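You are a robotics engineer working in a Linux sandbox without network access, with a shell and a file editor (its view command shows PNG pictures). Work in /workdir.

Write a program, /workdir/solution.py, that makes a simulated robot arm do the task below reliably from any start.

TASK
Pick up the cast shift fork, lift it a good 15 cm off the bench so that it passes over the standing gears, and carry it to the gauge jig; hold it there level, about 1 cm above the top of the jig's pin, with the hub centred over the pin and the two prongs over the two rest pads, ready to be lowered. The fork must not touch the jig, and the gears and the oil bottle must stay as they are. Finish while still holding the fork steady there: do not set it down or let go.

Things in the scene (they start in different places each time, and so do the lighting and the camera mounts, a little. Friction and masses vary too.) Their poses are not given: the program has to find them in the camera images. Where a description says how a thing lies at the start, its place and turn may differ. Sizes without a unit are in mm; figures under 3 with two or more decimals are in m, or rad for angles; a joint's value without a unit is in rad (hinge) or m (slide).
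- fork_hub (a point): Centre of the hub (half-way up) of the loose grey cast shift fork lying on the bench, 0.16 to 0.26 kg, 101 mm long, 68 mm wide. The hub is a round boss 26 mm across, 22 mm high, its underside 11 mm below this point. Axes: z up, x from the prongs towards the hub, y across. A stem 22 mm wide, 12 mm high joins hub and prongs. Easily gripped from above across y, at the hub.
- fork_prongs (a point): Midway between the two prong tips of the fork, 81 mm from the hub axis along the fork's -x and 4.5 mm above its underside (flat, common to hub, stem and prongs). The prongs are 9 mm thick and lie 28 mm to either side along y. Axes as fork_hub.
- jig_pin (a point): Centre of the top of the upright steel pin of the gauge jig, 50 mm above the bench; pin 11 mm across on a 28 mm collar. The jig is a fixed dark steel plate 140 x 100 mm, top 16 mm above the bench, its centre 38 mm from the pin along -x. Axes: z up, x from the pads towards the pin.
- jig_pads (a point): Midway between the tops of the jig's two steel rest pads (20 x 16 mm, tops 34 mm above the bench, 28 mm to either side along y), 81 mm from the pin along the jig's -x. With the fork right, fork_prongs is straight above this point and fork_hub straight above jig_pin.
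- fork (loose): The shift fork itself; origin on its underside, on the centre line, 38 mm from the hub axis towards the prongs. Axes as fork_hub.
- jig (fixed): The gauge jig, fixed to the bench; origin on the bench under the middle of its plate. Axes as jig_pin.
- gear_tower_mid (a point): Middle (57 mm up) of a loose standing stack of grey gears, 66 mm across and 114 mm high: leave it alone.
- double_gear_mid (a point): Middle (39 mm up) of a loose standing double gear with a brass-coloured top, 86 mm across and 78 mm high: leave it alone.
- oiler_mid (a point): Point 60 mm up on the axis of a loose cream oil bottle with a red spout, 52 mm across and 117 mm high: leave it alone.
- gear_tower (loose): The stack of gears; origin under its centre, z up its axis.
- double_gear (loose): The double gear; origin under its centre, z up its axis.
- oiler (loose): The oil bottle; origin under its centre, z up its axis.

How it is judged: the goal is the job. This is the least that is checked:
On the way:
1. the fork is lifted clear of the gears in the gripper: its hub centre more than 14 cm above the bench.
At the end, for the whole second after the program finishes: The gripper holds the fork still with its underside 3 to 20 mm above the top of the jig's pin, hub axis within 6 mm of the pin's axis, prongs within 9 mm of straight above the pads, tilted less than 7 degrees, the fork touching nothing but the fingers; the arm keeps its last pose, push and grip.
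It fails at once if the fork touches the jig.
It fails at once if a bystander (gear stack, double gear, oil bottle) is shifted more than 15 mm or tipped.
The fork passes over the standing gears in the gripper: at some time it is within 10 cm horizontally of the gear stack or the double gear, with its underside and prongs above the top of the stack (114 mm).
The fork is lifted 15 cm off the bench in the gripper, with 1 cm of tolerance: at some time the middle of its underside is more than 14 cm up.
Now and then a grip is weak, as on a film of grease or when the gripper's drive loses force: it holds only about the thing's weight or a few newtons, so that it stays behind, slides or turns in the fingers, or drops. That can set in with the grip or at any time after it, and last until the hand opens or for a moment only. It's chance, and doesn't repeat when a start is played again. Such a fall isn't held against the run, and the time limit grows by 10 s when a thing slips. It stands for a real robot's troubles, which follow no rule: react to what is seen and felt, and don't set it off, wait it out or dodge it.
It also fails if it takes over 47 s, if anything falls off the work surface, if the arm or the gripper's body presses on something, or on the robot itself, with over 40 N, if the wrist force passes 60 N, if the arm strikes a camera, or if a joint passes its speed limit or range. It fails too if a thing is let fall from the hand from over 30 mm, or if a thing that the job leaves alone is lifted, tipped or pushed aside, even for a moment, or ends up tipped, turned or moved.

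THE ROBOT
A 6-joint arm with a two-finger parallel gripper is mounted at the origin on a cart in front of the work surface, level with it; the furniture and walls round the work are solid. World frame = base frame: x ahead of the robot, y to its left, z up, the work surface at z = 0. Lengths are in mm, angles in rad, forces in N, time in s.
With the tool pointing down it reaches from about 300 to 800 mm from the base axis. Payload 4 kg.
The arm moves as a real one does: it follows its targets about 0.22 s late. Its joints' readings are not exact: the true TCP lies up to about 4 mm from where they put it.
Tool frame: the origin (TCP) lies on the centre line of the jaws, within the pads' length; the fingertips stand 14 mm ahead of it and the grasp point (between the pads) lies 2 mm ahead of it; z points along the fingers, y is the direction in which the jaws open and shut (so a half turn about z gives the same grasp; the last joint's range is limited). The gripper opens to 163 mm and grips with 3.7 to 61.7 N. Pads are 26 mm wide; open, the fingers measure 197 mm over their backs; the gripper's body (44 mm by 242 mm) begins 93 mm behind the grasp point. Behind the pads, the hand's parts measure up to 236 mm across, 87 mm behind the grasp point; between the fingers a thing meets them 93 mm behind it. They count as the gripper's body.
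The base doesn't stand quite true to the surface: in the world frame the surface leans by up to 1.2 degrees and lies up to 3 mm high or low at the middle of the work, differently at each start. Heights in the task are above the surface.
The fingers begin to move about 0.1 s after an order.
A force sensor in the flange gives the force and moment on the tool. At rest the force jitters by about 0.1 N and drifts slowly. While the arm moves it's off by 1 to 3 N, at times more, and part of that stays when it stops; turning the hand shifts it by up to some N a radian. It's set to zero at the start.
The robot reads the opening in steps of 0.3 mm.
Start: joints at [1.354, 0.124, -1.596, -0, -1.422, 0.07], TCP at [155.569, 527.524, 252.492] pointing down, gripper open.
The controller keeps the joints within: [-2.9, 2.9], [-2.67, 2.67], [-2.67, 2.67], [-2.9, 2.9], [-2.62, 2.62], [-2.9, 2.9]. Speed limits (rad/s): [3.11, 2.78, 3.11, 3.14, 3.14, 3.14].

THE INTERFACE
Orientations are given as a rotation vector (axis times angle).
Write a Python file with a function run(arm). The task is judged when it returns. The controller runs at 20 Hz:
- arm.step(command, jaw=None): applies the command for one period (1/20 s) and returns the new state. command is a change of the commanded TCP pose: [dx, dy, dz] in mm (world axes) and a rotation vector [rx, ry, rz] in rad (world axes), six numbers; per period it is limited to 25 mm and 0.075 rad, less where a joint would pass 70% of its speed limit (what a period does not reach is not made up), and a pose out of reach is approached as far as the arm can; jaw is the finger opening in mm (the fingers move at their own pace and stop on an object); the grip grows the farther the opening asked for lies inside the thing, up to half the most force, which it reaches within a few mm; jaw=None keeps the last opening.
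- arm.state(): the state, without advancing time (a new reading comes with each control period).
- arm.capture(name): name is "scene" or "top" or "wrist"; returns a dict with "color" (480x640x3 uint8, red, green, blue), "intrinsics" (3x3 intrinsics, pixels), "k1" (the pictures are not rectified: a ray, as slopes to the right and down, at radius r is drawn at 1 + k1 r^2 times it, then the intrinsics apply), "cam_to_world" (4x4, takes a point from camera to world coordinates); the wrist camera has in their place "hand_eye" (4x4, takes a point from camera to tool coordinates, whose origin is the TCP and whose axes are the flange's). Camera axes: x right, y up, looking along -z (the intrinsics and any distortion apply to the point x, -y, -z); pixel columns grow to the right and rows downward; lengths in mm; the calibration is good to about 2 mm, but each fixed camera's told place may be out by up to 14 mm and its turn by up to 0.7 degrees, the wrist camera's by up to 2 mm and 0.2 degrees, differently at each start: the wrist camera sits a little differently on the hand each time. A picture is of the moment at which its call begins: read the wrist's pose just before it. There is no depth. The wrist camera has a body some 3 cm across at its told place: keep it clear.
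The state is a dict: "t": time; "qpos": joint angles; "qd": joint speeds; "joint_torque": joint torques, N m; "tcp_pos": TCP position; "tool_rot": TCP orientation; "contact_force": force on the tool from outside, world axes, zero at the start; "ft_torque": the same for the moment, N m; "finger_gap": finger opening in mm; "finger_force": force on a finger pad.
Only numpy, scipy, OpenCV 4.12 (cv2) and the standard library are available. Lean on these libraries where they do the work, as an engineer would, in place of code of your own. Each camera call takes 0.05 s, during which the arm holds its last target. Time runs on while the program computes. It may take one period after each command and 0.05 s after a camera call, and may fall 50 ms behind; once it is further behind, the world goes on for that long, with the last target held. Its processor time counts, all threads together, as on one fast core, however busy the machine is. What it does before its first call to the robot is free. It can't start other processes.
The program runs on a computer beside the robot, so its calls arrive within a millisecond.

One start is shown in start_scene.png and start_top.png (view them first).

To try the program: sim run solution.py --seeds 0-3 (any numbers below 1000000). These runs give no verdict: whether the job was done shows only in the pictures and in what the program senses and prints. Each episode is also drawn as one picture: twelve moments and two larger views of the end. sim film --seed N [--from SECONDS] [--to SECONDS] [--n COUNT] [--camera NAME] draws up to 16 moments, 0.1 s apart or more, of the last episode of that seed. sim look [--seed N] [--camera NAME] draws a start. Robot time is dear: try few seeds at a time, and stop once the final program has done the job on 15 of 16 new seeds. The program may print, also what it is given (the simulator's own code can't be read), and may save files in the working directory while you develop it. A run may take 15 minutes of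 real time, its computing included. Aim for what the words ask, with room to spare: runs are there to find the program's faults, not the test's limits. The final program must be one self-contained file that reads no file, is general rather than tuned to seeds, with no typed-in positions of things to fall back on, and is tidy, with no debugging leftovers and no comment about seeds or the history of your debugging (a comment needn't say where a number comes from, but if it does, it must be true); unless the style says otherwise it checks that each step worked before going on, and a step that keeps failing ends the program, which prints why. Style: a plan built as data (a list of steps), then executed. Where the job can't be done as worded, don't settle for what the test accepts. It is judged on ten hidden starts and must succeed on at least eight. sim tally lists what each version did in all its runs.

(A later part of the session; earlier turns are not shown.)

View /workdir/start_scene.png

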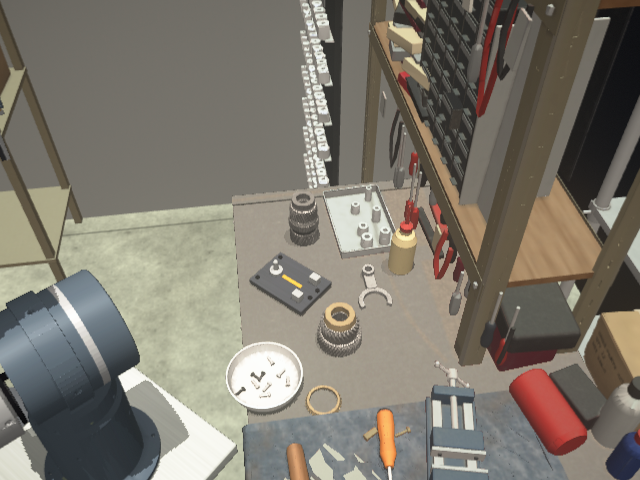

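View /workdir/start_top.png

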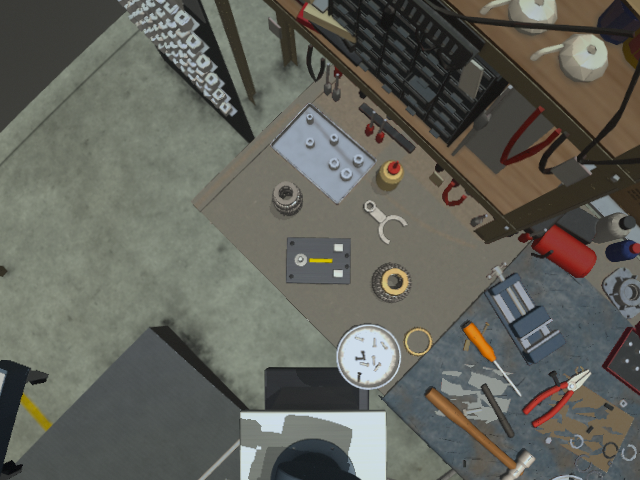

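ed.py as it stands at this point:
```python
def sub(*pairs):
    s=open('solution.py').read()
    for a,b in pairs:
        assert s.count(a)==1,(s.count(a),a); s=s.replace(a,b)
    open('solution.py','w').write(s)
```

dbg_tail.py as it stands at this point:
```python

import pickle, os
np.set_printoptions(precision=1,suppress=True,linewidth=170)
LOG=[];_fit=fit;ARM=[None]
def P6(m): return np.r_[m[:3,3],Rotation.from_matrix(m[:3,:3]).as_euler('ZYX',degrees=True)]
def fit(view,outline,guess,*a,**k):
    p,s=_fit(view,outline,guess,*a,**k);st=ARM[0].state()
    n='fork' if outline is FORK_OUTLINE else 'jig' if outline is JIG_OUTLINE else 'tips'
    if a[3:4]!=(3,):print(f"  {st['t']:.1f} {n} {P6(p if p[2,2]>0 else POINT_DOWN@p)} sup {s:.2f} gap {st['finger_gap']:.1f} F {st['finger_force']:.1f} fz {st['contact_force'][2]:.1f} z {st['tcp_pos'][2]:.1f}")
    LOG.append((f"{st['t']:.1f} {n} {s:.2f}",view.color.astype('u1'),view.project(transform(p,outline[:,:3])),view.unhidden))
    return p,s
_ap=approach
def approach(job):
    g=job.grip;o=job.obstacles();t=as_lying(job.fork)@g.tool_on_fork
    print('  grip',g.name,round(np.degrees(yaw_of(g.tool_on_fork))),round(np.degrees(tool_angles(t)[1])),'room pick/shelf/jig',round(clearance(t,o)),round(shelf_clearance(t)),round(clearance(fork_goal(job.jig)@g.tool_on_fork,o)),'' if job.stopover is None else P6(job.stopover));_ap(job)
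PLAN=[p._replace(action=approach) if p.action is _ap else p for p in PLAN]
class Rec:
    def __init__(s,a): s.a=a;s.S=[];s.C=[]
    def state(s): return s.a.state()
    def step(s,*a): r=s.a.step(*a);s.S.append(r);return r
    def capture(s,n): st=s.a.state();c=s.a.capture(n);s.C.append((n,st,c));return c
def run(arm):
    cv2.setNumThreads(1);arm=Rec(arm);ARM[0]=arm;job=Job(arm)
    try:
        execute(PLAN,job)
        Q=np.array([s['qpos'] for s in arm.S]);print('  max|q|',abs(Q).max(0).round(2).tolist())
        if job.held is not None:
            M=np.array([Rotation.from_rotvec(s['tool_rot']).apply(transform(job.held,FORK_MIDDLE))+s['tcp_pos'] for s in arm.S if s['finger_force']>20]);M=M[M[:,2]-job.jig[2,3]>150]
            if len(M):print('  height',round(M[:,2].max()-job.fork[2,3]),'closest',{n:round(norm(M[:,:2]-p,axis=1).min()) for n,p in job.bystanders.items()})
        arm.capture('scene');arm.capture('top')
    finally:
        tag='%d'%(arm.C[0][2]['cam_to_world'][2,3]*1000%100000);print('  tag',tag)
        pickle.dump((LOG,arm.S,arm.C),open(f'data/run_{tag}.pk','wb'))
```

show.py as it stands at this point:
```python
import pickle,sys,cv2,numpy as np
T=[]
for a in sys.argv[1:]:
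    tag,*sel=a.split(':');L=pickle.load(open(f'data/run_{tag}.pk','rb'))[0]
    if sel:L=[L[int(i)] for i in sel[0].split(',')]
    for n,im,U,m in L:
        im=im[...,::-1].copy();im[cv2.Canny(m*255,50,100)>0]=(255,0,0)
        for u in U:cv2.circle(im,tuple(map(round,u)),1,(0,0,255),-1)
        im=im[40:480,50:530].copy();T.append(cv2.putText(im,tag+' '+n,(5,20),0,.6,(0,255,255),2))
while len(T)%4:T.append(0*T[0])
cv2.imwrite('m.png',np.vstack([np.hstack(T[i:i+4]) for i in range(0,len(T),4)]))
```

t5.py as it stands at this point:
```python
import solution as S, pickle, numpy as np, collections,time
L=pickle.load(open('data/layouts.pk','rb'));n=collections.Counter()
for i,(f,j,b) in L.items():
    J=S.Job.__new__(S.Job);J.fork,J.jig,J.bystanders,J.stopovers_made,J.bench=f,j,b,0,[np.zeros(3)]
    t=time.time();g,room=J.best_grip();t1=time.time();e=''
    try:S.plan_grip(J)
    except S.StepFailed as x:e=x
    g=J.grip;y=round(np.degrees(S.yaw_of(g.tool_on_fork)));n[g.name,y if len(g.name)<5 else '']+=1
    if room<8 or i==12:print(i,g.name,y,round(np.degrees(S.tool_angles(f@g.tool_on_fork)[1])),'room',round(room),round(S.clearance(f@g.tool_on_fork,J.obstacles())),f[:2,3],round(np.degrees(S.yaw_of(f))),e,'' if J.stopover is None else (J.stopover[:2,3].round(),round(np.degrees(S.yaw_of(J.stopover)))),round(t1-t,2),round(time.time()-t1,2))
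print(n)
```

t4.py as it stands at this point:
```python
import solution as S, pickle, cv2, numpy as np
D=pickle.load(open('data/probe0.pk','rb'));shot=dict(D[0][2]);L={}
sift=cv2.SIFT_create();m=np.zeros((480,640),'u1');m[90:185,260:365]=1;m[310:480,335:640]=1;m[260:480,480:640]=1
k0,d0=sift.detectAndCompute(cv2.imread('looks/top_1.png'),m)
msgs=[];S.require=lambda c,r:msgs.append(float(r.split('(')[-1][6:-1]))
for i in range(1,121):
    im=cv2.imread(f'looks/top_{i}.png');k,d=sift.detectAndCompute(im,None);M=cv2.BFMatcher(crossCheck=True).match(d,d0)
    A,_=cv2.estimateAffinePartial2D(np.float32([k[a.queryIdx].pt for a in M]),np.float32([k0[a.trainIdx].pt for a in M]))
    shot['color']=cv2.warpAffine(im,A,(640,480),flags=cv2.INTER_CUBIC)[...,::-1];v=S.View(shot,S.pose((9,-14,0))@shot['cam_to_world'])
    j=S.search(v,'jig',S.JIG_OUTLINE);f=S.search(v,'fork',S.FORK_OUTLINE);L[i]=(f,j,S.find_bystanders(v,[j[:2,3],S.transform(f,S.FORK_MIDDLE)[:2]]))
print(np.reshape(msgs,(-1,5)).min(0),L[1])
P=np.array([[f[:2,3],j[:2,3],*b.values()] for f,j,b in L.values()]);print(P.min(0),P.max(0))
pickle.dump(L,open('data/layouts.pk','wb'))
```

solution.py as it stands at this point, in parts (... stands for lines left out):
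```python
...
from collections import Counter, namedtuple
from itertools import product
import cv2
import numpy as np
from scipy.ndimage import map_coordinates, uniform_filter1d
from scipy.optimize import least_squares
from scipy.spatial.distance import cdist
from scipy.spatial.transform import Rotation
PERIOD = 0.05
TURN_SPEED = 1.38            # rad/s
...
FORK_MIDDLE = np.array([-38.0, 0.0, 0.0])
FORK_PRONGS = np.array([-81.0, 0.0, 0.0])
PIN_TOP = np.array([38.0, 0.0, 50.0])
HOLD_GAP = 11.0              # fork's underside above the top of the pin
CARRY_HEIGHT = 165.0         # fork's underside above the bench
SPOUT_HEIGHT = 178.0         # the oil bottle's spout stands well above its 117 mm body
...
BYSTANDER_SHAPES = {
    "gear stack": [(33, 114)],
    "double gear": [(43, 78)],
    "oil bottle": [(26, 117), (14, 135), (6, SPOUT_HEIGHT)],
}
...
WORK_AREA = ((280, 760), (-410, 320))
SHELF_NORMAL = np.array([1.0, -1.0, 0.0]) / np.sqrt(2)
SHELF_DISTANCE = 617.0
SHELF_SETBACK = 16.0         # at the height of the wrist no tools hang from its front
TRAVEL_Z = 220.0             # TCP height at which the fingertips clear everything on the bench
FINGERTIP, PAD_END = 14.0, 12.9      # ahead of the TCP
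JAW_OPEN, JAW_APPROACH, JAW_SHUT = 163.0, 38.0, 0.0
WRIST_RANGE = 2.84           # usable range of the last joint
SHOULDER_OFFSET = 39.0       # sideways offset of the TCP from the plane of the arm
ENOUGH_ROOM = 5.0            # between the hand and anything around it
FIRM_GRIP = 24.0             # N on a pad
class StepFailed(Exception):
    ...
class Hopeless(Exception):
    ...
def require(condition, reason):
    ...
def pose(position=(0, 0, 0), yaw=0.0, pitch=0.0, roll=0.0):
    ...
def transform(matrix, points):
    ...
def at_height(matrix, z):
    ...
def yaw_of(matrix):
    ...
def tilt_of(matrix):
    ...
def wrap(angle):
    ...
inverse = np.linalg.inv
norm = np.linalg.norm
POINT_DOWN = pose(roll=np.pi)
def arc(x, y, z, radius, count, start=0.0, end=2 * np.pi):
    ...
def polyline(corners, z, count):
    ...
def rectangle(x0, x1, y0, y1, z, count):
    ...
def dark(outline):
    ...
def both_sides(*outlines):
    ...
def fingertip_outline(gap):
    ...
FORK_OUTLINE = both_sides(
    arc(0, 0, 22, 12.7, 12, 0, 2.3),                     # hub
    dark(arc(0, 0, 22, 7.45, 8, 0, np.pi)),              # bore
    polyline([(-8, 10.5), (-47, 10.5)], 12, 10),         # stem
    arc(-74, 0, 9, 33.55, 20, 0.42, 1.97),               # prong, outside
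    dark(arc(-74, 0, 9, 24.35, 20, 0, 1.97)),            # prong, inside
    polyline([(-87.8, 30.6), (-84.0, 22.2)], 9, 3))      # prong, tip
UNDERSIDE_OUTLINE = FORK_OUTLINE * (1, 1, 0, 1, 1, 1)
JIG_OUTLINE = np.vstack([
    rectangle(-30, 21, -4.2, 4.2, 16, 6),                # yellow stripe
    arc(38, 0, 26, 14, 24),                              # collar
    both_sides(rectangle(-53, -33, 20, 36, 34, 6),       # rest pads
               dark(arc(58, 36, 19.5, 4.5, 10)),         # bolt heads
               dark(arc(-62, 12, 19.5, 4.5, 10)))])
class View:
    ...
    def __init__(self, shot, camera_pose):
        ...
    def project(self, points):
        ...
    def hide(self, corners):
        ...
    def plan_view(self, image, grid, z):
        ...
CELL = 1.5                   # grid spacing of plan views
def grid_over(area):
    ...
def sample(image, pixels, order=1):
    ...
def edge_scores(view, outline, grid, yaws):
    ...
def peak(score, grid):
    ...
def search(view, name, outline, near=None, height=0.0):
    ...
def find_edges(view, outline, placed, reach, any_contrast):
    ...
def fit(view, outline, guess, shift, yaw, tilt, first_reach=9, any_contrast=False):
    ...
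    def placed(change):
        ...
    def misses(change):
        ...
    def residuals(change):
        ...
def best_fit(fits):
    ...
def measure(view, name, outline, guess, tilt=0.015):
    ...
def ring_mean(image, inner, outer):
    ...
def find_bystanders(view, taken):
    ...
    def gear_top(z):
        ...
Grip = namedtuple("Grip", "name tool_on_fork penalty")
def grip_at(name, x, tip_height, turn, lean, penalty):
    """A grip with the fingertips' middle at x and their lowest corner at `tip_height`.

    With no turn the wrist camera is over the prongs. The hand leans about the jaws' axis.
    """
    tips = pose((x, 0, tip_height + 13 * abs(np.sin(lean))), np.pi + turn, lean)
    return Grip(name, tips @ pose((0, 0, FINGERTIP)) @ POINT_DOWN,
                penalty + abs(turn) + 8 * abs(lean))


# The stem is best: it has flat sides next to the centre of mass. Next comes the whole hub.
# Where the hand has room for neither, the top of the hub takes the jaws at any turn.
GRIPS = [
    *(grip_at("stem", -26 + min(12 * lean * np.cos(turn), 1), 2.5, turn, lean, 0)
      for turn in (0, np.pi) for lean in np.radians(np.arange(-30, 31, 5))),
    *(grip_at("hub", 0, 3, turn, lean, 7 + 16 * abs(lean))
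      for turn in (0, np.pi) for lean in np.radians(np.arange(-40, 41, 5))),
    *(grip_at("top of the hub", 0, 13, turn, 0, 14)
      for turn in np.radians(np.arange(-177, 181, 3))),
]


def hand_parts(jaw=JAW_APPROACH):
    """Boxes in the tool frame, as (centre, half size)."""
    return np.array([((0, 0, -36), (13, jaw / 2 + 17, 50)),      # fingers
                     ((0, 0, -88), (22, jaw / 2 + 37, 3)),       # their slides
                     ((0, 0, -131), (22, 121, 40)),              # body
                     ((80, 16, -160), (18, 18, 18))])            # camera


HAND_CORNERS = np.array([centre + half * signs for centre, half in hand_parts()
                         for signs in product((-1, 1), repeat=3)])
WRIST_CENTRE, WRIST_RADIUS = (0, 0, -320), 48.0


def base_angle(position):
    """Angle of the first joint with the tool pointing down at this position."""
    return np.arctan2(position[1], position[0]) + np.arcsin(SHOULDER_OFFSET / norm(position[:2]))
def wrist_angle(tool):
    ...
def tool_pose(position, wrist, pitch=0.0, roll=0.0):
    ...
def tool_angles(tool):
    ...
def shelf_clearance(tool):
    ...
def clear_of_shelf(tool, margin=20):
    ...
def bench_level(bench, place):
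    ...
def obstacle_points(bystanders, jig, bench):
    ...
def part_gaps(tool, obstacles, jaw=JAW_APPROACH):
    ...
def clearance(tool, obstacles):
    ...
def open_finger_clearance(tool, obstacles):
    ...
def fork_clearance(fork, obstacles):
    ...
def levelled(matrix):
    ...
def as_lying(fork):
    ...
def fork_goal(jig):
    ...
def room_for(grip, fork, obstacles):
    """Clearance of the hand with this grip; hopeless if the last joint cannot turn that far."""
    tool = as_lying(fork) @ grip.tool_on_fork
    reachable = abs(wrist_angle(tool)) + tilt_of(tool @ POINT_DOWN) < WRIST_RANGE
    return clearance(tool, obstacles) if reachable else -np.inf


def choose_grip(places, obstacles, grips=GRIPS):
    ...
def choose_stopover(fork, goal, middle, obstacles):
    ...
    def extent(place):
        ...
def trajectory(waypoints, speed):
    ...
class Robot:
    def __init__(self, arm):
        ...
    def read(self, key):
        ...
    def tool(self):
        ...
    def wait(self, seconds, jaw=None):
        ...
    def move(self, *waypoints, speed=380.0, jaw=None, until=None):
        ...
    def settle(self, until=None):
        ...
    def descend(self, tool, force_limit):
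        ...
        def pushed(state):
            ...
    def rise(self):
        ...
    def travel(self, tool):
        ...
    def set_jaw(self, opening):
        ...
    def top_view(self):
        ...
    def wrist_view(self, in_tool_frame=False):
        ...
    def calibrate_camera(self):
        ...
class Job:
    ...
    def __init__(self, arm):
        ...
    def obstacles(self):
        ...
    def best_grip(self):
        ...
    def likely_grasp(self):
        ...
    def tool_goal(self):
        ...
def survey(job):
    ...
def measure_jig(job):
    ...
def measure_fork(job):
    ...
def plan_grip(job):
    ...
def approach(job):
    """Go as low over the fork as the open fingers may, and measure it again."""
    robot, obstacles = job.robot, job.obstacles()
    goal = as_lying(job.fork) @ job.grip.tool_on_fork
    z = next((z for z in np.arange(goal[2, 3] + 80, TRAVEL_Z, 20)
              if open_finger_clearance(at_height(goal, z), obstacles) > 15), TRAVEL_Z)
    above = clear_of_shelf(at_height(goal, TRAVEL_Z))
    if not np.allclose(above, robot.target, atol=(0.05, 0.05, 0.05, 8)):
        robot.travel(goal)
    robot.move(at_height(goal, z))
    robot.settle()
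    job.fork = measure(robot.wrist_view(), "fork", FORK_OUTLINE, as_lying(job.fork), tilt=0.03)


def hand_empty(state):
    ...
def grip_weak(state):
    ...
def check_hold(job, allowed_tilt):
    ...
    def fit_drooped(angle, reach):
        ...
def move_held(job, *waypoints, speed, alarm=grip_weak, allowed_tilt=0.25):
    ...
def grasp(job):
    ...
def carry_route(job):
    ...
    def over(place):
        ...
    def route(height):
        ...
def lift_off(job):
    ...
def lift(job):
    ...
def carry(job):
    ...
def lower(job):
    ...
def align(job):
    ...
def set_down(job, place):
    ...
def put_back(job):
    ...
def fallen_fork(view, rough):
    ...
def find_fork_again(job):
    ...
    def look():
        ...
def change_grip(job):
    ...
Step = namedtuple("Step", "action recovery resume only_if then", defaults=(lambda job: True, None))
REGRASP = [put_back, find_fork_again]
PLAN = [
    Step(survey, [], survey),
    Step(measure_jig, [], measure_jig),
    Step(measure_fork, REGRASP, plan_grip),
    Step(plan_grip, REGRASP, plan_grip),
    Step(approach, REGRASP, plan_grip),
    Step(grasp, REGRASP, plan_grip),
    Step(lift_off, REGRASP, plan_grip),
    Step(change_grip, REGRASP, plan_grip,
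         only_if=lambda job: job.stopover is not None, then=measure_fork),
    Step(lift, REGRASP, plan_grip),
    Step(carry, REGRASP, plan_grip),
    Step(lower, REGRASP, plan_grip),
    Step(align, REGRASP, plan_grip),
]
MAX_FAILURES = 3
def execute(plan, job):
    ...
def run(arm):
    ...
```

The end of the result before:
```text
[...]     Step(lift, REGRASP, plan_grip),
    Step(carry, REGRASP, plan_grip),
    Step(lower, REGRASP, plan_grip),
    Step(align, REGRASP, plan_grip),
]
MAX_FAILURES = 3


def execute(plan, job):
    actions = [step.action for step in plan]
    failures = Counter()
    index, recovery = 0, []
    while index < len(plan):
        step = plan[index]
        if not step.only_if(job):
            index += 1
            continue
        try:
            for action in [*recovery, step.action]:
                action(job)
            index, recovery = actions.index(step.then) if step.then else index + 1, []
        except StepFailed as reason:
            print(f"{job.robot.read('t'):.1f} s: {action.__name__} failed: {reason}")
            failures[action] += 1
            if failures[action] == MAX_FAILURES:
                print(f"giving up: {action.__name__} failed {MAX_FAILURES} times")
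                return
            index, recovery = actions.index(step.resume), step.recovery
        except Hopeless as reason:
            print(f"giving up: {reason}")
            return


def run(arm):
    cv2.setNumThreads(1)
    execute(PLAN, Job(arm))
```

```bash
cd /workdir; python3 - <<'E'
from ed import sub
sub(("for centre, half in hand_parts()\n","for centre, half in hand_parts(JAW_OPEN)\n"),("def hand_parts(jaw=JAW_APPROACH)","def hand_parts(jaw)"),
("goal[2, 3] + 80, TRAVEL_Z","goal[2, 3] + 100, TRAVEL_Z"),
("hopeless if the last joint","-inf if the last joint"))
s=open('dbg_tail.py').read().replace("(LOG,arm.S,arm.C)","(LOG[-24:],arm.S,arm.C[:1]+arm.C[-2:])");open('dbg_tail.py','w').write(s)
E
python3 t5.py; cat solution.py dbg_tail.py > dbg.py; sim run dbg.py --seeds 200-205 | cut -c1-150
```

```text
12 stem 0 -30 room 2 2 [ 557.5 -267.5] -25  (array([ 538., -227.]), -25) 0.07 0.16
37 top of the hub 96 0 room -8 4 [ 529.  -246.5] 35  (array([ 519., -177.]), 105) 0.08 0.26
75 top of the hub -165 0 room 7 7 [524.5 -57.5] -120   0.09 0.09
85 top of the hub 72 0 room -22 -22 [ 511.  -297.5] 40 the hand has no room for any grip  0.07 0.18
93 top of the hub 78 0 room -27 -27 [ 626.5 -191. ] 35 the hand has no room for any grip  0.08 0.19
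103 top of the hub 117 0 room -15 -15 [ 518.5 -267.5] 20 the hand has no room for any grip  0.09 0.17
115 stem 180 20 room 0 0 [ 529.  -300.5] -70  (array([ 524., -281.]), -70) 0.08 0.15
Counter({('stem', 180): 62, ('top of the hub', ''): 41, ('stem', 0): 17})
seed 200: ran (20.25 s, 1.0 s of it while the program computed)
  peaks (forces smoothed over 0.04 s; joint_speed as a share of its limit): {'wrist_N': 2.62, 'joint_speed': 0.38}
  printed:
      4.2 tips [-0.5 -0.4  0.7 -0.1 -0.   0. ] sup 0.92 gap 163.1 F 0.0 fz -0.4 z 220.4
      4.2 jig [ 414.3 -202.7   -4.5   82.9   -0.2   -0.6] sup 0.98 gap 163.1 F 0.0 fz -0.2 z 220.4
      6.3 fork [ 501.3  103.    -3.4 -167.    -0.1   -0.1] sup 0.99 gap 163.1 F 0.0 fz -0.3 z 219.9
      grip stem 180 0 room pick/shelf/jig 32 207 38 
      7.8 fork [ 501.1  102.7   -2.5 -167.1   -0.5   -0.1] sup 0.98 gap 163.1 F 0.0 fz -0.5 z 113.4
      11.4 fork [ -25.9   -0.1  -15.1 -180.    -0.4   -0.6] sup 0.97 gap 21.4 F 30.8 fz 0.9 z 13.0
      12.4 fork [ -25.9   -0.1  -15.1 -179.9   -0.4   -0.4] sup 0.95 gap 21.4 F 30.7 fz -2.1 z 27.0
      13.9 fork [ -25.8   -0.8  -14.8 -179.7   -0.4    1.4] sup 0.92 gap 21.4 F 30.7 fz -1.9 z 178.2
      16.4 fork [ -25.9   -0.1  -14.7 -180.    -0.6   -0.1] sup 0.96 gap 21.4 F 30.7 fz -1.7 z 178.8
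      17.6 fork [ -25.9   -0.1  -15.1 -180.    -0.4   -0.3] sup 1.00 gap 21.4 F 30.7 fz -1.8 z 97.5
      17.7 jig [ 414.4 -202.8   -3.9   82.8   -0.2   -0.6] sup 0.94 gap 21.4 F 30.7 fz -1.5 z 97.2
      18.9 fork [ -25.8   -0.1  -15.1 -180.    -0.3   -0.4] sup 1.00 gap 21.4 F 30.7 fz -1.9 z 71.8
    holding the fork by the stem, 10.4 mm above the pin: hub off by 0.4 mm, prongs by 0.3 mm, tilt 0.2 degrees
      max|q| [1.35, 0.56, 2.21, 0.01, 1.49, 1.36]
      height 168 closest {'oil bottle': 196, 'double gear': 6, 'gear stack': 103}
      tag 84545
seed 201: ran (21.06 s, 1.01 s of it while the program computed)
  peaks (forces smoothed over 0.04 s; joint_speed as a share of its limit): {'wrist_N': 6.95, 'joint_speed': 0.36}
  printed:
      4.3 tips [-1.2 -0.1  1.   0.1 -0.  -0. ] sup 1.00 gap 163.1 F 0.0 fz 0.3 z 220.4
      4.4 jig [ 477.2 -272.5  -10.1  101.7   -0.8   -0.1] sup 0.99 gap 163.1 F 0.0 fz 0.3 z 220.4
      6.7 fork [ 576.   150.1   -4.1 -148.7    0.1    0.2] sup 1.00 gap 163.1 F 0.0 fz 0.6 z 220.0
      grip stem 180 -5 room pick/shelf/jig 160 189 17 
      8.0 fork [ 575.6  150.    -3.4 -148.6   -0.6   -0.1] sup 0.99 gap 163.1 F 0.0 fz 0.1 z 114.5
      11.7 fork [-26.9   0.2 -12.9 179.8  -5.9  -1.1] sup 0.97 gap 21.4 F 32.7 fz 7.2 z 12.6
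      12.7 fork [-26.9   0.3 -12.8 179.7  -6.   -1.2] sup 0.96 gap 21.4 F 30.8 fz -1.4 z 26.3
      14.4 fork [-27.    0.2 -12.7 179.7  -6.1  -1.1] sup 0.94 gap 21.4 F 30.8 fz -1.4 z 210.8
      17.0 fork [-26.9   0.3 -12.8 179.7  -5.8  -1.5] sup 1.00 gap 21.4 F 30.8 fz -1.3 z 211.7
      18.5 fork [-26.9   0.4 -13.  179.6  -5.6  -1.6] sup 0.96 gap 21.4 F 30.8 fz -0.9 z 92.3
      18.5 jig [ 476.9 -272.1  -10.1  101.6   -0.8   -0.1] sup 0.97 gap 21.4 F 30.8 fz -0.9 z 92.1
      19.7 fork [-26.8   0.3 -12.7 179.7  -5.7  -1.3] sup 0.97 gap 21.4 F 30.8 fz -1.0 z 65.8
    holding the fork by the stem, 10.4 mm above the pin: hub off by 0.6 mm, prongs by 0.6 mm, tilt 0.4 degrees
      max|q| [1.35, 0.49, 2.16, 0.1, 1.46, 1.03]
      height 202 closest {'oil bottle': 88, 'double gear': 107, 'gear stack': 15}
      tag 94862
seed 202: ran (30.71 s, 1.56 s of it while the program computed)
  peaks (forces smoothed over 0.04 s; joint_speed as a share of its limit): {'wrist_N': 5.77, 'joint_speed': 0.33}
  printed:
      4.3 tips [-2.5 -0.6  0.7 -0.  -0.   0. ] sup 1.00 gap 163.1 F 0.0 fz 0.4 z 220.9
      4.4 jig [ 510.4 -228.6   -7.4  106.2   -0.3    0.1] sup 1.00 gap 163.1 F 0.0 fz 0.5 z 220.9
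      6.7 fork [594.8 207.5  -6.6  85.4  -0.3   0.1] sup 0.99 gap 163.1 F 0.0 fz 0.3 z 220.0
      grip stem 180 0 room pick/shelf/jig 65 220 17 
      8.1 fork [594.5 207.2  -4.2  85.4  -1.8   0.3] sup 1.00 gap 163.1 F 0.0 fz -0.2 z 110.5
      11.7 fork [-26.4   0.4 -14.1 179.8  -1.9  -0.9] sup 1.00 gap 21.4 F 31.1 fz 4.7 z 10.1
    12.7 s: lift_off failed: the grip gave way
      15.9 fork [592.9 207.4  -4.6  87.6  -1.8   0.5] sup 1.00 gap 163.1 F 0.0 fz -0.5 z 220.3
      15.9 tips [592.6 204.7  22.8  87.8  -9.9  10.1] sup 0.98 gap 163.1 F 0.0 fz -0.5 z 220.3
      grip stem 180 0 room pick/shelf/jig 65 223 17 
      17.3 fork [592.5 206.9  -4.1  87.6  -1.8   0.6] sup 1.00 gap 163.1 F 0.0 fz 0.1 z 112.3
      22.0 fork [-26.    0.2 -17.5 179.8  -1.6  -0.5] sup 1.00 gap 21.2 F 30.8 fz -1.5 z 13.3
      23.0 fork [-26.    0.3 -17.3 179.8  -1.8  -1.1] sup 0.98 gap 21.2 F 30.8 fz -2.9 z 28.2
      24.5 fork [-26.    0.2 -17.4 179.8  -1.7  -0.6] sup 0.97 gap 21.2 F 30.8 fz -3.3 z 177.9
      26.8 fork [-26.    0.  -17.4 179.9  -1.6  -0.1] sup 1.00 gap 21.2 F 30.8 fz -2.1 z 179.5
      28.1 fork [-25.9   0.1 -17.4 179.9  -1.5  -0.2] sup 1.00 gap 21.2 F 30.8 fz -2.3 z 97.6
      28.2 jig [ 509.9 -228.6   -6.8  106.1   -0.3    0.2] sup 0.95 gap 21.2 F 30.8 fz -2.6 z 97.3
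      29.3 fork [-25.8   0.1 -17.4 179.8  -1.3  -0.4] sup 0.99 gap 21.2 F 30.8 fz -2.3 z 71.6
    holding the fork by the stem, 10.3 mm above the pin: hub off by 0.7 mm, prongs by 0.9 mm, tilt 0.2 degrees
      max|q| [1.35, 0.54, 2.11, 0.03, 1.44, 2.02]
      height 167 closest {'oil bottle': 145, 'double gear': 98, 'gear stack': 8}
      tag 88106
seed 203: ran (19.47 s, 1.07 s of it while the program computed)
  peaks (forces smoothed over 0.04 s; joint_speed as a share of its limit): {'wrist_N': 2.54, 'joint_speed': 0.36}
  printed:
      4.0 tips [-1.6  0.4  2.2 -0.   0.   0. ] sup 1.00 gap 163.1 F 0.0 fz -1.0 z 220.3
      4.0 jig [ 416.2 -137.2   -1.4   85.2    0.6   -0.2] sup 0.97 gap 163.1 F 0.0 fz -1.0 z 220.3
      6.0 fork [529.5 116.9  -1.9 165.5  -0.5   0.3] sup 1.00 gap 163.1 F 0.0 fz -0.5 z 220.0
      grip stem 180 0 room pick/shelf/jig 39 201 16 
      7.3 fork [528.6 116.6  -2.  165.6  -1.1   0.7] sup 0.99 gap 163.1 F 0.0 fz -0.7 z 114.9
      11.0 fork [-25.6  -0.2 -14.5 179.9  -0.5  -0.1] sup 0.96 gap 21.4 F 30.8 fz 0.6 z 12.7
      12.0 fork [-25.5  -0.1 -14.4 179.9  -0.1  -0.5] sup 0.96 gap 21.4 F 30.7 fz -2.3 z 26.8
      13.5 fork [-25.3  -0.1 -14.3 179.7   0.4  -0.6] sup 0.95 gap 21.4 F 30.7 fz -2.0 z 178.2
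      15.6 fork [-25.6   0.3 -14.9 179.7  -0.1  -0.5] sup 0.88 gap 21.4 F 30.7 fz -2.2 z 179.6
      16.9 fork [-25.5   0.4 -15.  179.6   0.1  -1.1] sup 0.95 gap 21.4 F 30.7 fz -1.6 z 100.1
      16.9 jig [ 415.5 -137.2   -1.2   85.3    0.6   -0.2] sup 0.97 gap 21.4 F 30.7 fz -1.5 z 99.9
      18.1 fork [-25.6   0.3 -14.9 179.6  -0.   -0.8] sup 0.86 gap 21.4 F 30.7 fz -1.4 z 74.2
    holding the fork by the stem, 10.7 mm above the pin: hub off by 0.4 mm, prongs by 0.3 mm, tilt 0.3 degrees
      max|q| [1.35, 0.48, 2.16, 0.02, 1.46, 1.47]
      height 169 closest {'oil bottle': 103, 'double gear': 18, 'gear stack': 164}
      tag 84117
seed 204: ran (22.26 s, 1.01 s of it while the program computed)
  peaks (forces smoothed over 0.04 s; joint_speed as a share of its limit): {'wrist_N': 6.49, 'joint_speed': 0.39}
  printed:
      4.2 tips [-1.4 -0.3  0.8 -0.1 -0.   0. ] sup 1.00 gap 163.1 F 0.0 fz 0.1 z 220.4
      4.3 jig [ 451.5 -207.3   -2.3   85.    -0.2    0.1] sup 0.97 gap 163.1 F 0.0 fz 0.4 z 220.4
      6.5 fork [670.1 107.2  -0.6 -12.9  -0.4   0. ] sup 0.99 gap 163.1 F 0.0 fz -0.2 z 220.0
      grip stem 180 0 room pick/shelf/jig 19 158 17 
      7.8 fork [669.9 107.1   0.2 -12.9  -1.5  -0.2] sup 0.99 gap 163.1 F 0.0 fz 0.2 z 116.5
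      11.5 fork [-25.3   0.2 -14.5 180.   -1.   -0.5] sup 1.00 gap 21.4 F 30.9 fz 5.4 z 14.6
      12.5 fork [-25.2   0.  -14.4 180.   -0.9  -0.2] sup 0.98 gap 21.4 F 30.7 fz -1.6 z 28.4
      14.0 fork [-25.3   0.2 -14.4 179.9  -0.9  -0.6] sup 0.91 gap 21.4 F 30.7 fz -2.4 z 179.5
      18.4 fork [-25.1  -0.1 -14.3 180.   -0.9   0.1] sup 0.97 gap 21.4 F 30.7 fz -1.8 z 181.6
      19.7 fork [-25.    0.  -14.1 179.8  -0.8  -0.4] sup 0.97 gap 21.4 F 30.7 fz -1.8 z 98.3
      19.7 jig [ 451.5 -207.    -2.5   85.    -0.2    0.1] sup 1.00 gap 21.4 F 30.7 fz -1.8 z 98.1
      20.9 fork [-24.8   0.1 -14.  179.8  -0.6  -0.6] sup 0.97 gap 21.4 F 30.7 fz -2.0 z 72.3
    holding the fork by the stem, 10.5 mm above the pin: hub off by 0.6 mm, prongs by 0.8 mm, tilt 0.2 degrees
      max|q| [1.35, 0.62, 2.15, 0.01, 1.46, 2.68]
      height 169 closest {'oil bottle': 105, 'double gear': 93, 'gear stack': 3}
      tag 75557
seed 205: ran (19.98 s, 0.88 s of it while the program computed)
  peaks (forces smoothed over 0.04 s; joint_speed as a share of its limit): {'wrist_N': 2.76, 'joint_speed': 0.35}
  printed:
      4.2 tips [ 0.4 -0.8 -0.3  0.  -0.  -0. ] sup 1.00 gap 163.1 F 0.0 fz 0.1 z 220.4
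      4.2 jig [ 461.3 -231.4   -4.1   83.3    0.1   -0.4] sup 1.00 gap 163.1 F 0.0 fz 0.3 z 220.4
      6.2 fork [ 477.9   98.5   -1.8 -174.7   -0.4   -0. ] sup 1.00 gap 163.1 F 0.0 fz 0.2 z 220.0
      grip stem 180 0 room pick/shelf/jig 29 225 27 
      7.5 fork [ 477.4   98.2   -1.9 -174.7   -0.9    0. ] sup 1.00 gap 163.1 F 0.0 fz 0.1 z 115.1
      11.2 fork [-25.4  -0.1 -14.7 180.   -0.6  -0.4] sup 0.97 gap 21.4 F 30.8 fz 1.3 z 13.0
      12.2 fork [-25.5  -0.1 -14.9 180.   -0.6  -0.5] sup 0.95 gap 21.4 F 30.8 fz -2.1 z 27.1
      13.7 fork [-25.9   0.5 -15.3 179.8  -1.3  -2.2] sup 0.85 gap 21.4 F 30.8 fz -2.0 z 177.9
      16.0 fork [-25.4  -0.3 -14.9 179.9  -0.7  -0.2] sup 0.96 gap 21.4 F 30.8 fz -2.1 z 180.2
      17.4 fork [-25.2  -0.4 -14.9 179.9  -0.1  -0.3] sup 0.96 gap 21.4 F 30.8 fz -2.2 z 96.5
      17.4 jig [ 461.  -231.4   -4.1   83.3    0.    -0.4] sup 1.00 gap 21.4 F 30.8 fz -2.0 z 96.4
      18.6 fork [-25.1  -0.3 -14.8 179.8   0.1  -0.8] sup 0.98 gap 21.4 F 30.8 fz -1.8 z 71.4
    holding the fork by the stem, 10.7 mm above the pin: hub off by 0.0 mm, prongs by 0.2 mm, tilt 0.6 degrees
      max|q| [1.35, 0.48, 2.15, 0.04, 1.46, 1.35]
      height 169 closest {'oil bottle': 139, 'double gear': 94, 'gear stack': 9}
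      tag 72882
seed 200 drawn, picture: /workdir/pics/film_29_200.png
seed 201 drawn, picture: /workdir/pics/film_29_201.png
seed 202 drawn, picture: /workdir/pics/film_29_202.png
seed 203 drawn, picture: /workdir/pics/film_29_203.png
seed 204 drawn, picture: /workdir/pics/film_29_204.png
seed 205 drawn, picture: /workdir/pics/film_29_205.png
6 run
```

```bash
cd /workdir; sed -i 's/1), 2.5, turn, lean, 0)/1), 3, turn, lean, 0)/' solution.py; cat > x.py <<'E'
import solution as S,pickle,numpy as np,cv2
T=[]
for tag,j in [(84545,(414.4,-202.8,-3.9,82.8)),(94862,(476.9,-272.1,-10.1,101.6)),(88106,(509.9,-228.6,-6.8,106.1)),(84117,(415.5,-137.2,-1.2,85.3)),(75557,(451.5,-207,-2.5,85)),(72882,(461,-231.4,-4.1,83.3))]:
    c=pickle.load(open(f'data/run_{tag}.pk','rb'))[2][1][2];v=S.View(c,c['cam_to_world']);J=S.pose(j[:3],np.radians(j[3]))
    def sc(P,O,d):
        a=v.project(S.transform(P,O[:,:3]-1.5*O[:,3:]))+d;b=v.project(S.transform(P,O[:,:3]+1.5*O[:,3:]))+d
        return np.tanh(3*(S.sample(v.brightness,a)-S.sample(v.brightness,b))).mean()
    O=np.vstack([S.JIG_OUTLINE,S.dark(S.polyline([(-70,-50),(70,-50),(70,50)],16,30))])
    d=max((np.array([x,y]) for x in np.arange(-16,16,.34) for y in np.arange(-16,16,.34)),key=lambda d:sc(J,O,d))
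    h=max(np.arange(0,25,.5),key=lambda h:sc(J@S.pose(S.PIN_TOP+(0,0,h)),S.FORK_OUTLINE,d));print(tag,'gap by scene camera',h)
    im=cv2.resize(c['color'][...,::-1],None,fx=6,fy=6,interpolation=cv2.INTER_CUBIC)
    for P,o,col in((J,O,(0,255,0)),(S.fork_goal(J),S.FORK_OUTLINE,(0,0,255))):
        for u in (v.project(S.transform(P,o[::2,:3]))+d+.5)*6:cv2.circle(im,tuple(map(int,u)),1,col,-1)
    x,y=((v.project(J[:3,3]+(0,0,35))+d)*6).astype(int);T.append(im[y-250:y+250,x-300:x+300])
cv2.imwrite('m.png',np.vstack([np.hstack(T[:3]),np.hstack(T[3:])]))
E
python3 x.py
```

View /workdir/m.png

```text
84545 gap by scene camera 10.5
94862 gap by scene camera 10.5
88106 gap by scene camera 9.5
84117 gap by scene camera 8.5
75557 gap by scene camera 9.0
72882 gap by scene camera 9.5
```

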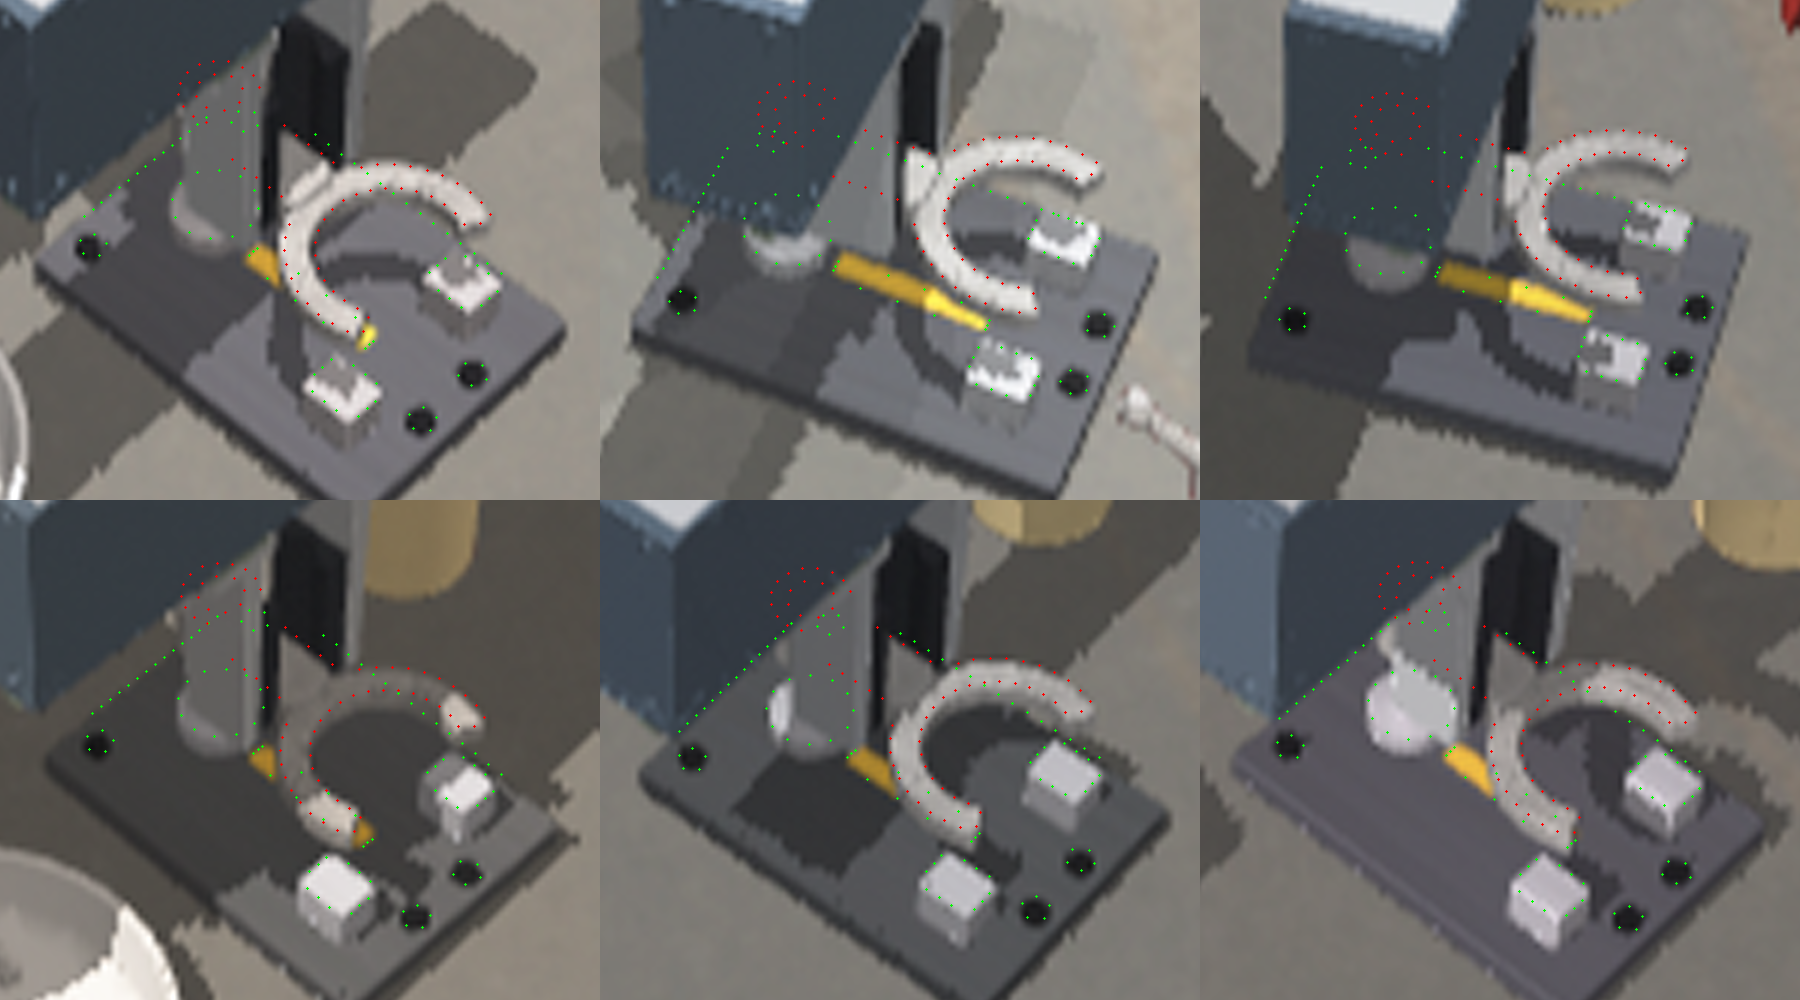

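```bash
cd /workdir; awk 'length>100' solution.py; sim run solution.py --seeds 1000-1007
```

```text
seed 1000: ran (21.97 s, 0.82 s of it while the program computed)
  peaks (forces smoothed over 0.04 s; joint_speed as a share of its limit): {'wrist_N': 10.04, 'joint_speed': 0.49}
  printed:
    holding the fork by the stem, 10.3 mm above the pin: hub off by 0.4 mm, prongs by 0.7 mm, tilt 0.3 degrees
seed 1001: ran (22.9 s, 0.9 s of it while the program computed)
  peaks (forces smoothed over 0.04 s; joint_speed as a share of its limit): {'wrist_N': 5.9, 'joint_speed': 0.38}
  printed:
    holding the fork by the top of the hub, 10.5 mm above the pin: hub off by 0.6 mm, prongs by 0.6 mm, tilt 0.3 degrees
seed 1002: ran (12.17 s, 2.02 s of it while the program computed)
  peaks (forces smoothed over 0.04 s; joint_speed as a share of its limit): {'wrist_N': 0.88, 'joint_speed': 0.38}
  printed:
    5.8 s: plan_grip failed: the hand has no room for any grip
    8.3 s: plan_grip failed: the hand has no room for any grip
    10.9 s: plan_grip failed: the hand has no room for any grip
    giving up: plan_grip failed 3 times
seed 1003: ran (19.89 s, 0.74 s of it while the program computed)
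  peaks (forces smoothed over 0.04 s; joint_speed as a share of its limit): {'wrist_N': 3.1, 'joint_speed': 0.44}
  printed:
    holding the fork by the stem, 9.8 mm above the pin: hub off by 0.3 mm, prongs by 0.3 mm, tilt 0.7 degrees
seed 1004: ran (19.79 s, 0.79 s of it while the program computed)
  peaks (forces smoothed over 0.04 s; joint_speed as a share of its limit): {'wrist_N': 2.86, 'joint_speed': 0.35}
  printed:
    holding the fork by the stem, 10.4 mm above the pin: hub off by 1.2 mm, prongs by 1.3 mm, tilt 0.5 degrees
seed 1005: ran (20.77 s, 0.92 s of it while the program computed)
  peaks (forces smoothed over 0.04 s; joint_speed as a share of its limit): {'wrist_N': 5.95, 'joint_speed': 0.33}
  printed:
    holding the fork by the top of the hub, 10.4 mm above the pin: hub off by 0.4 mm, prongs by 0.3 mm, tilt 0.1 degrees
seed 1006: ran (20.57 s, 1.02 s of it while the program computed)
  peaks (forces smoothed over 0.04 s; joint_speed as a share of its limit): {'wrist_N': 3.13, 'joint_speed': 0.25}
  printed:
    holding the fork by the stem, 10.4 mm above the pin: hub off by 0.2 mm, prongs by 0.3 mm, tilt 0.4 degrees
seed 1007: ran (20.59 s, 0.89 s of it while the program computed)
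  peaks (forces smoothed over 0.04 s; joint_speed as a share of its limit): {'wrist_N': 9.51, 'joint_speed': 0.45}
  printed:
    holding the fork by the top of the hub, 10.3 mm above the pin: hub off by 0.3 mm, prongs by 0.2 mm, tilt 0.3 degrees
seed 1000 drawn, picture: /workdir/pics/film_37_1000.png
seed 1001 drawn, picture: /workdir/pics/film_37_1001.png
seed 1002 drawn, picture: /workdir/pics/film_37_1002.png
seed 1003 drawn, picture: /workdir/pics/film_37_1003.png
seed 1004 drawn, picture: /workdir/pics/film_37_1004.png
seed 1005 drawn, picture: /workdir/pics/film_37_1005.png
seed 1006 drawn, picture: /workdir/pics/film_37_1006.png
seed 1007 drawn, picture: /workdir/pics/film_37_1007.png
8 run
```

View /workdir/pics/film_37_1002.png

```bash
cd /workdir; for s in 1002 $(seq 121 199); do f=$(sim look --seed $s --camera top | sed 's/picture: //'); cp $f looks/top_$s.png; done; sed -i 's/in range(1,121)/in [*range(1,200),1002]/' t4.py; python3 t4.py | head -1 | cut -c1-40; python3 t5.py; cat > t6.py <<'E'
import pickle,numpy as np,solution as S,sys
np.set_printoptions(precision=1,suppress=True)
L=pickle.load(open('data/layouts.pk','rb'))
for i in map(int,sys.argv[1:]):
  f,j,b=L[i];o=S.obstacle_points(b,j,[np.zeros(3)]);print(i,f[:2,3],np.degrees(S.yaw_of(f)),b)
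  for g in sorted(S.GRIPS,key=lambda g:-S.clearance(f@g.tool_on_fork,o))[:6]:
    t=f@g.tool_on_fork;print('  ',g.name,np.degrees(S.tool_angles(t)),np.r_[S.shelf_clearance(t),list(S.part_gaps(t,o))],S.room_for(g,S.fork_goal(j),o))
E
python3 t6.py 1002
```

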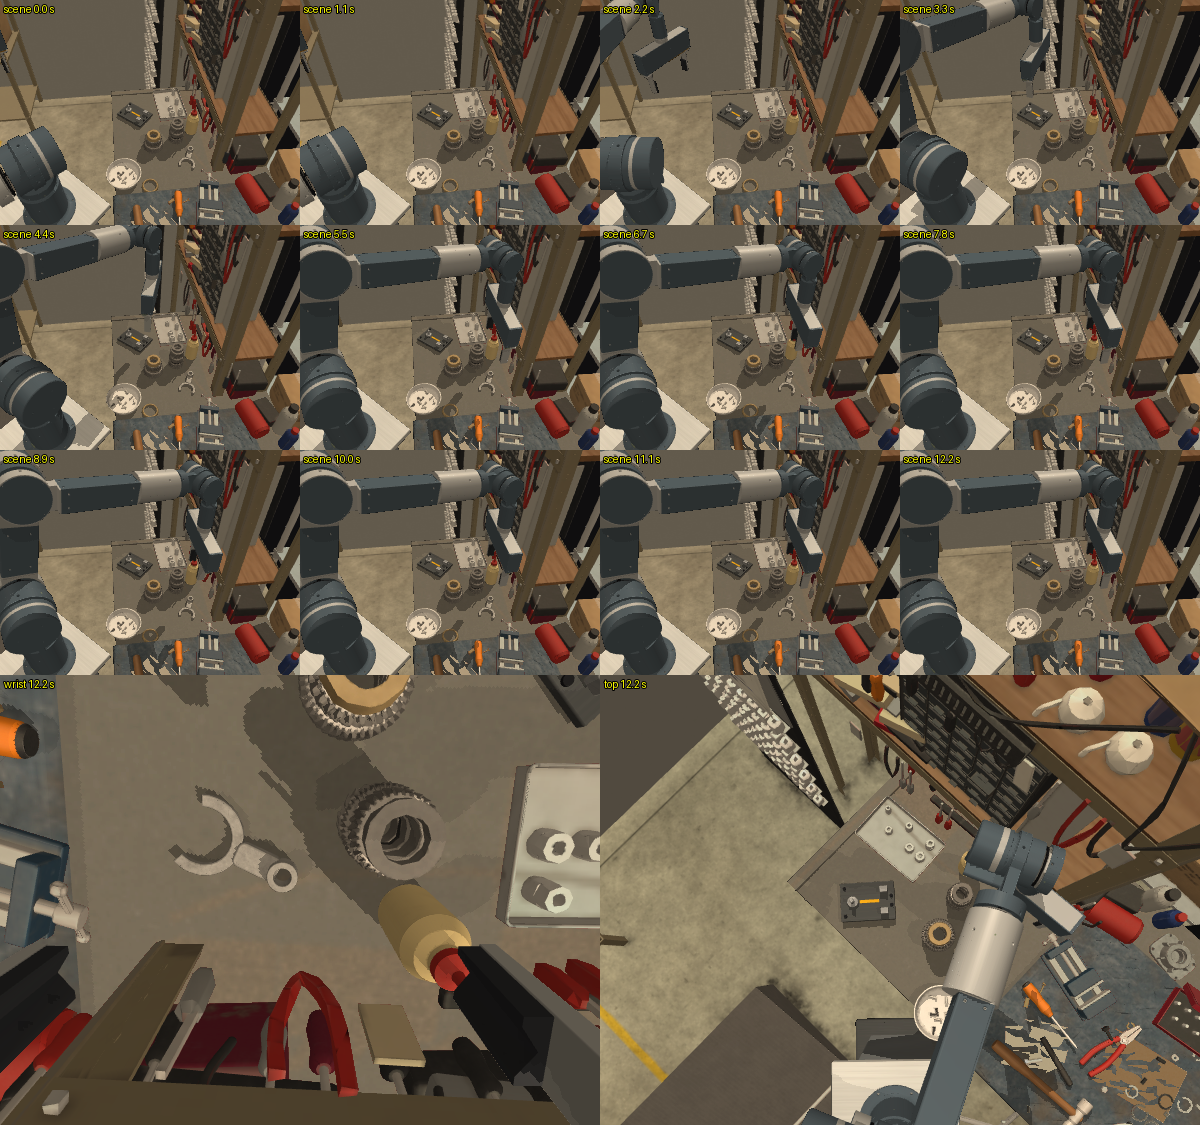

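```text
[0.72 0.75 0.76 0.65 0.62] (array([[ 9.3
12 stem 0 -30 room 2 2 [ 557.5 -267.5] -25  (array([ 538., -227.]), -25) 0.07 0.14
37 top of the hub 96 0 room -8 4 [ 529.  -246.5] 35  (array([ 519., -177.]), 105) 0.08 0.27
75 top of the hub -165 0 room 7 7 [524.5 -57.5] -120   0.08 0.08
85 top of the hub 72 0 room -22 -22 [ 511.  -297.5] 40 the hand has no room for any grip  0.08 0.21
93 top of the hub 78 0 room -27 -27 [ 626.5 -191. ] 35 the hand has no room for any grip  0.07 0.17
103 top of the hub 117 0 room -15 -15 [ 518.5 -267.5] 20 the hand has no room for any grip  0.08 0.17
115 stem 180 20 room 0 0 [ 529.  -300.5] -70  (array([ 524., -281.]), -70) 0.07 0.17
123 top of the hub -144 0 room -13 -13 [ 557.5 -288.5] -85 the hand has no room for any grip  0.08 0.16
130 stem 180 -15 room 2 2 [ 532. -203.] 95   0.07 0.21
146 stem 180 -15 room 7 28 [511.  -8.] -105   0.08 0.09
154 stem 180 -20 room 6 6 [518.5  38.5] 180   0.07 0.07
167 top of the hub 66 0 room 1 1 [569.5  77.5] -60   0.08 0.34
170 top of the hub 93 0 room -13 -13 [ 520. -281.] 30 the hand has no room for any grip  0.07 0.17
172 stem 0 -25 room -5 -5 [ 568.  -267.5] -45 the hand has no room for any grip  0.08 0.16
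173 top of the hub -141 0 room -3 -3 [ 490. -338.] -90 the hand has no room for any grip  0.09 0.18
174 top of the hub -171 0 room 1 1 [ 481.  -279.5] -55  (array([ 465., -211.]), 15) 0.08 0.24
175 top of the hub -168 0 room -2 2 [ 482.5 -332. ] -65  (array([ 472., -233.]), 5) 0.08 0.19
1002 top of the hub 87 0 room -16 -16 [ 541.  -252.5] 25 the hand has no room for any grip  0.08 0.18
Counter({('stem', 180): 105, ('top of the hub', ''): 68, ('stem', 0): 25, ('hub', 180): 2})
1002 [ 541.  -252.5] 25.0 {'oil bottle': array([ 641.5, -195.5]), 'double gear': array([ 467.5, -114.5]), 'gear stack': array([ 560.5, -167. ])}
   top of the hub [-160.3    0.    -0. ] [23.9 17.2  0.1  1.  57.1] -inf
   top of the hub [-163.3    0.    -0. ] [19.3 16.7 -0.7  1.  58.1] -inf
   top of the hub [-166.3    0.    -0. ] [13.2 16.5 -2.   2.1 59.4] -inf
   top of the hub [-169.3   -0.    -0. ] [ 7.3 16.7 -2.   4.  60.9] 48.0
   top of the hub [-172.3    0.    -0. ] [ 1.4 17.2 -2.   4.  62.6] 48.0
   top of the hub [-157.3    0.    -0. ] [23.9 18.  -0.8 -3.3 56.2] -inf
```

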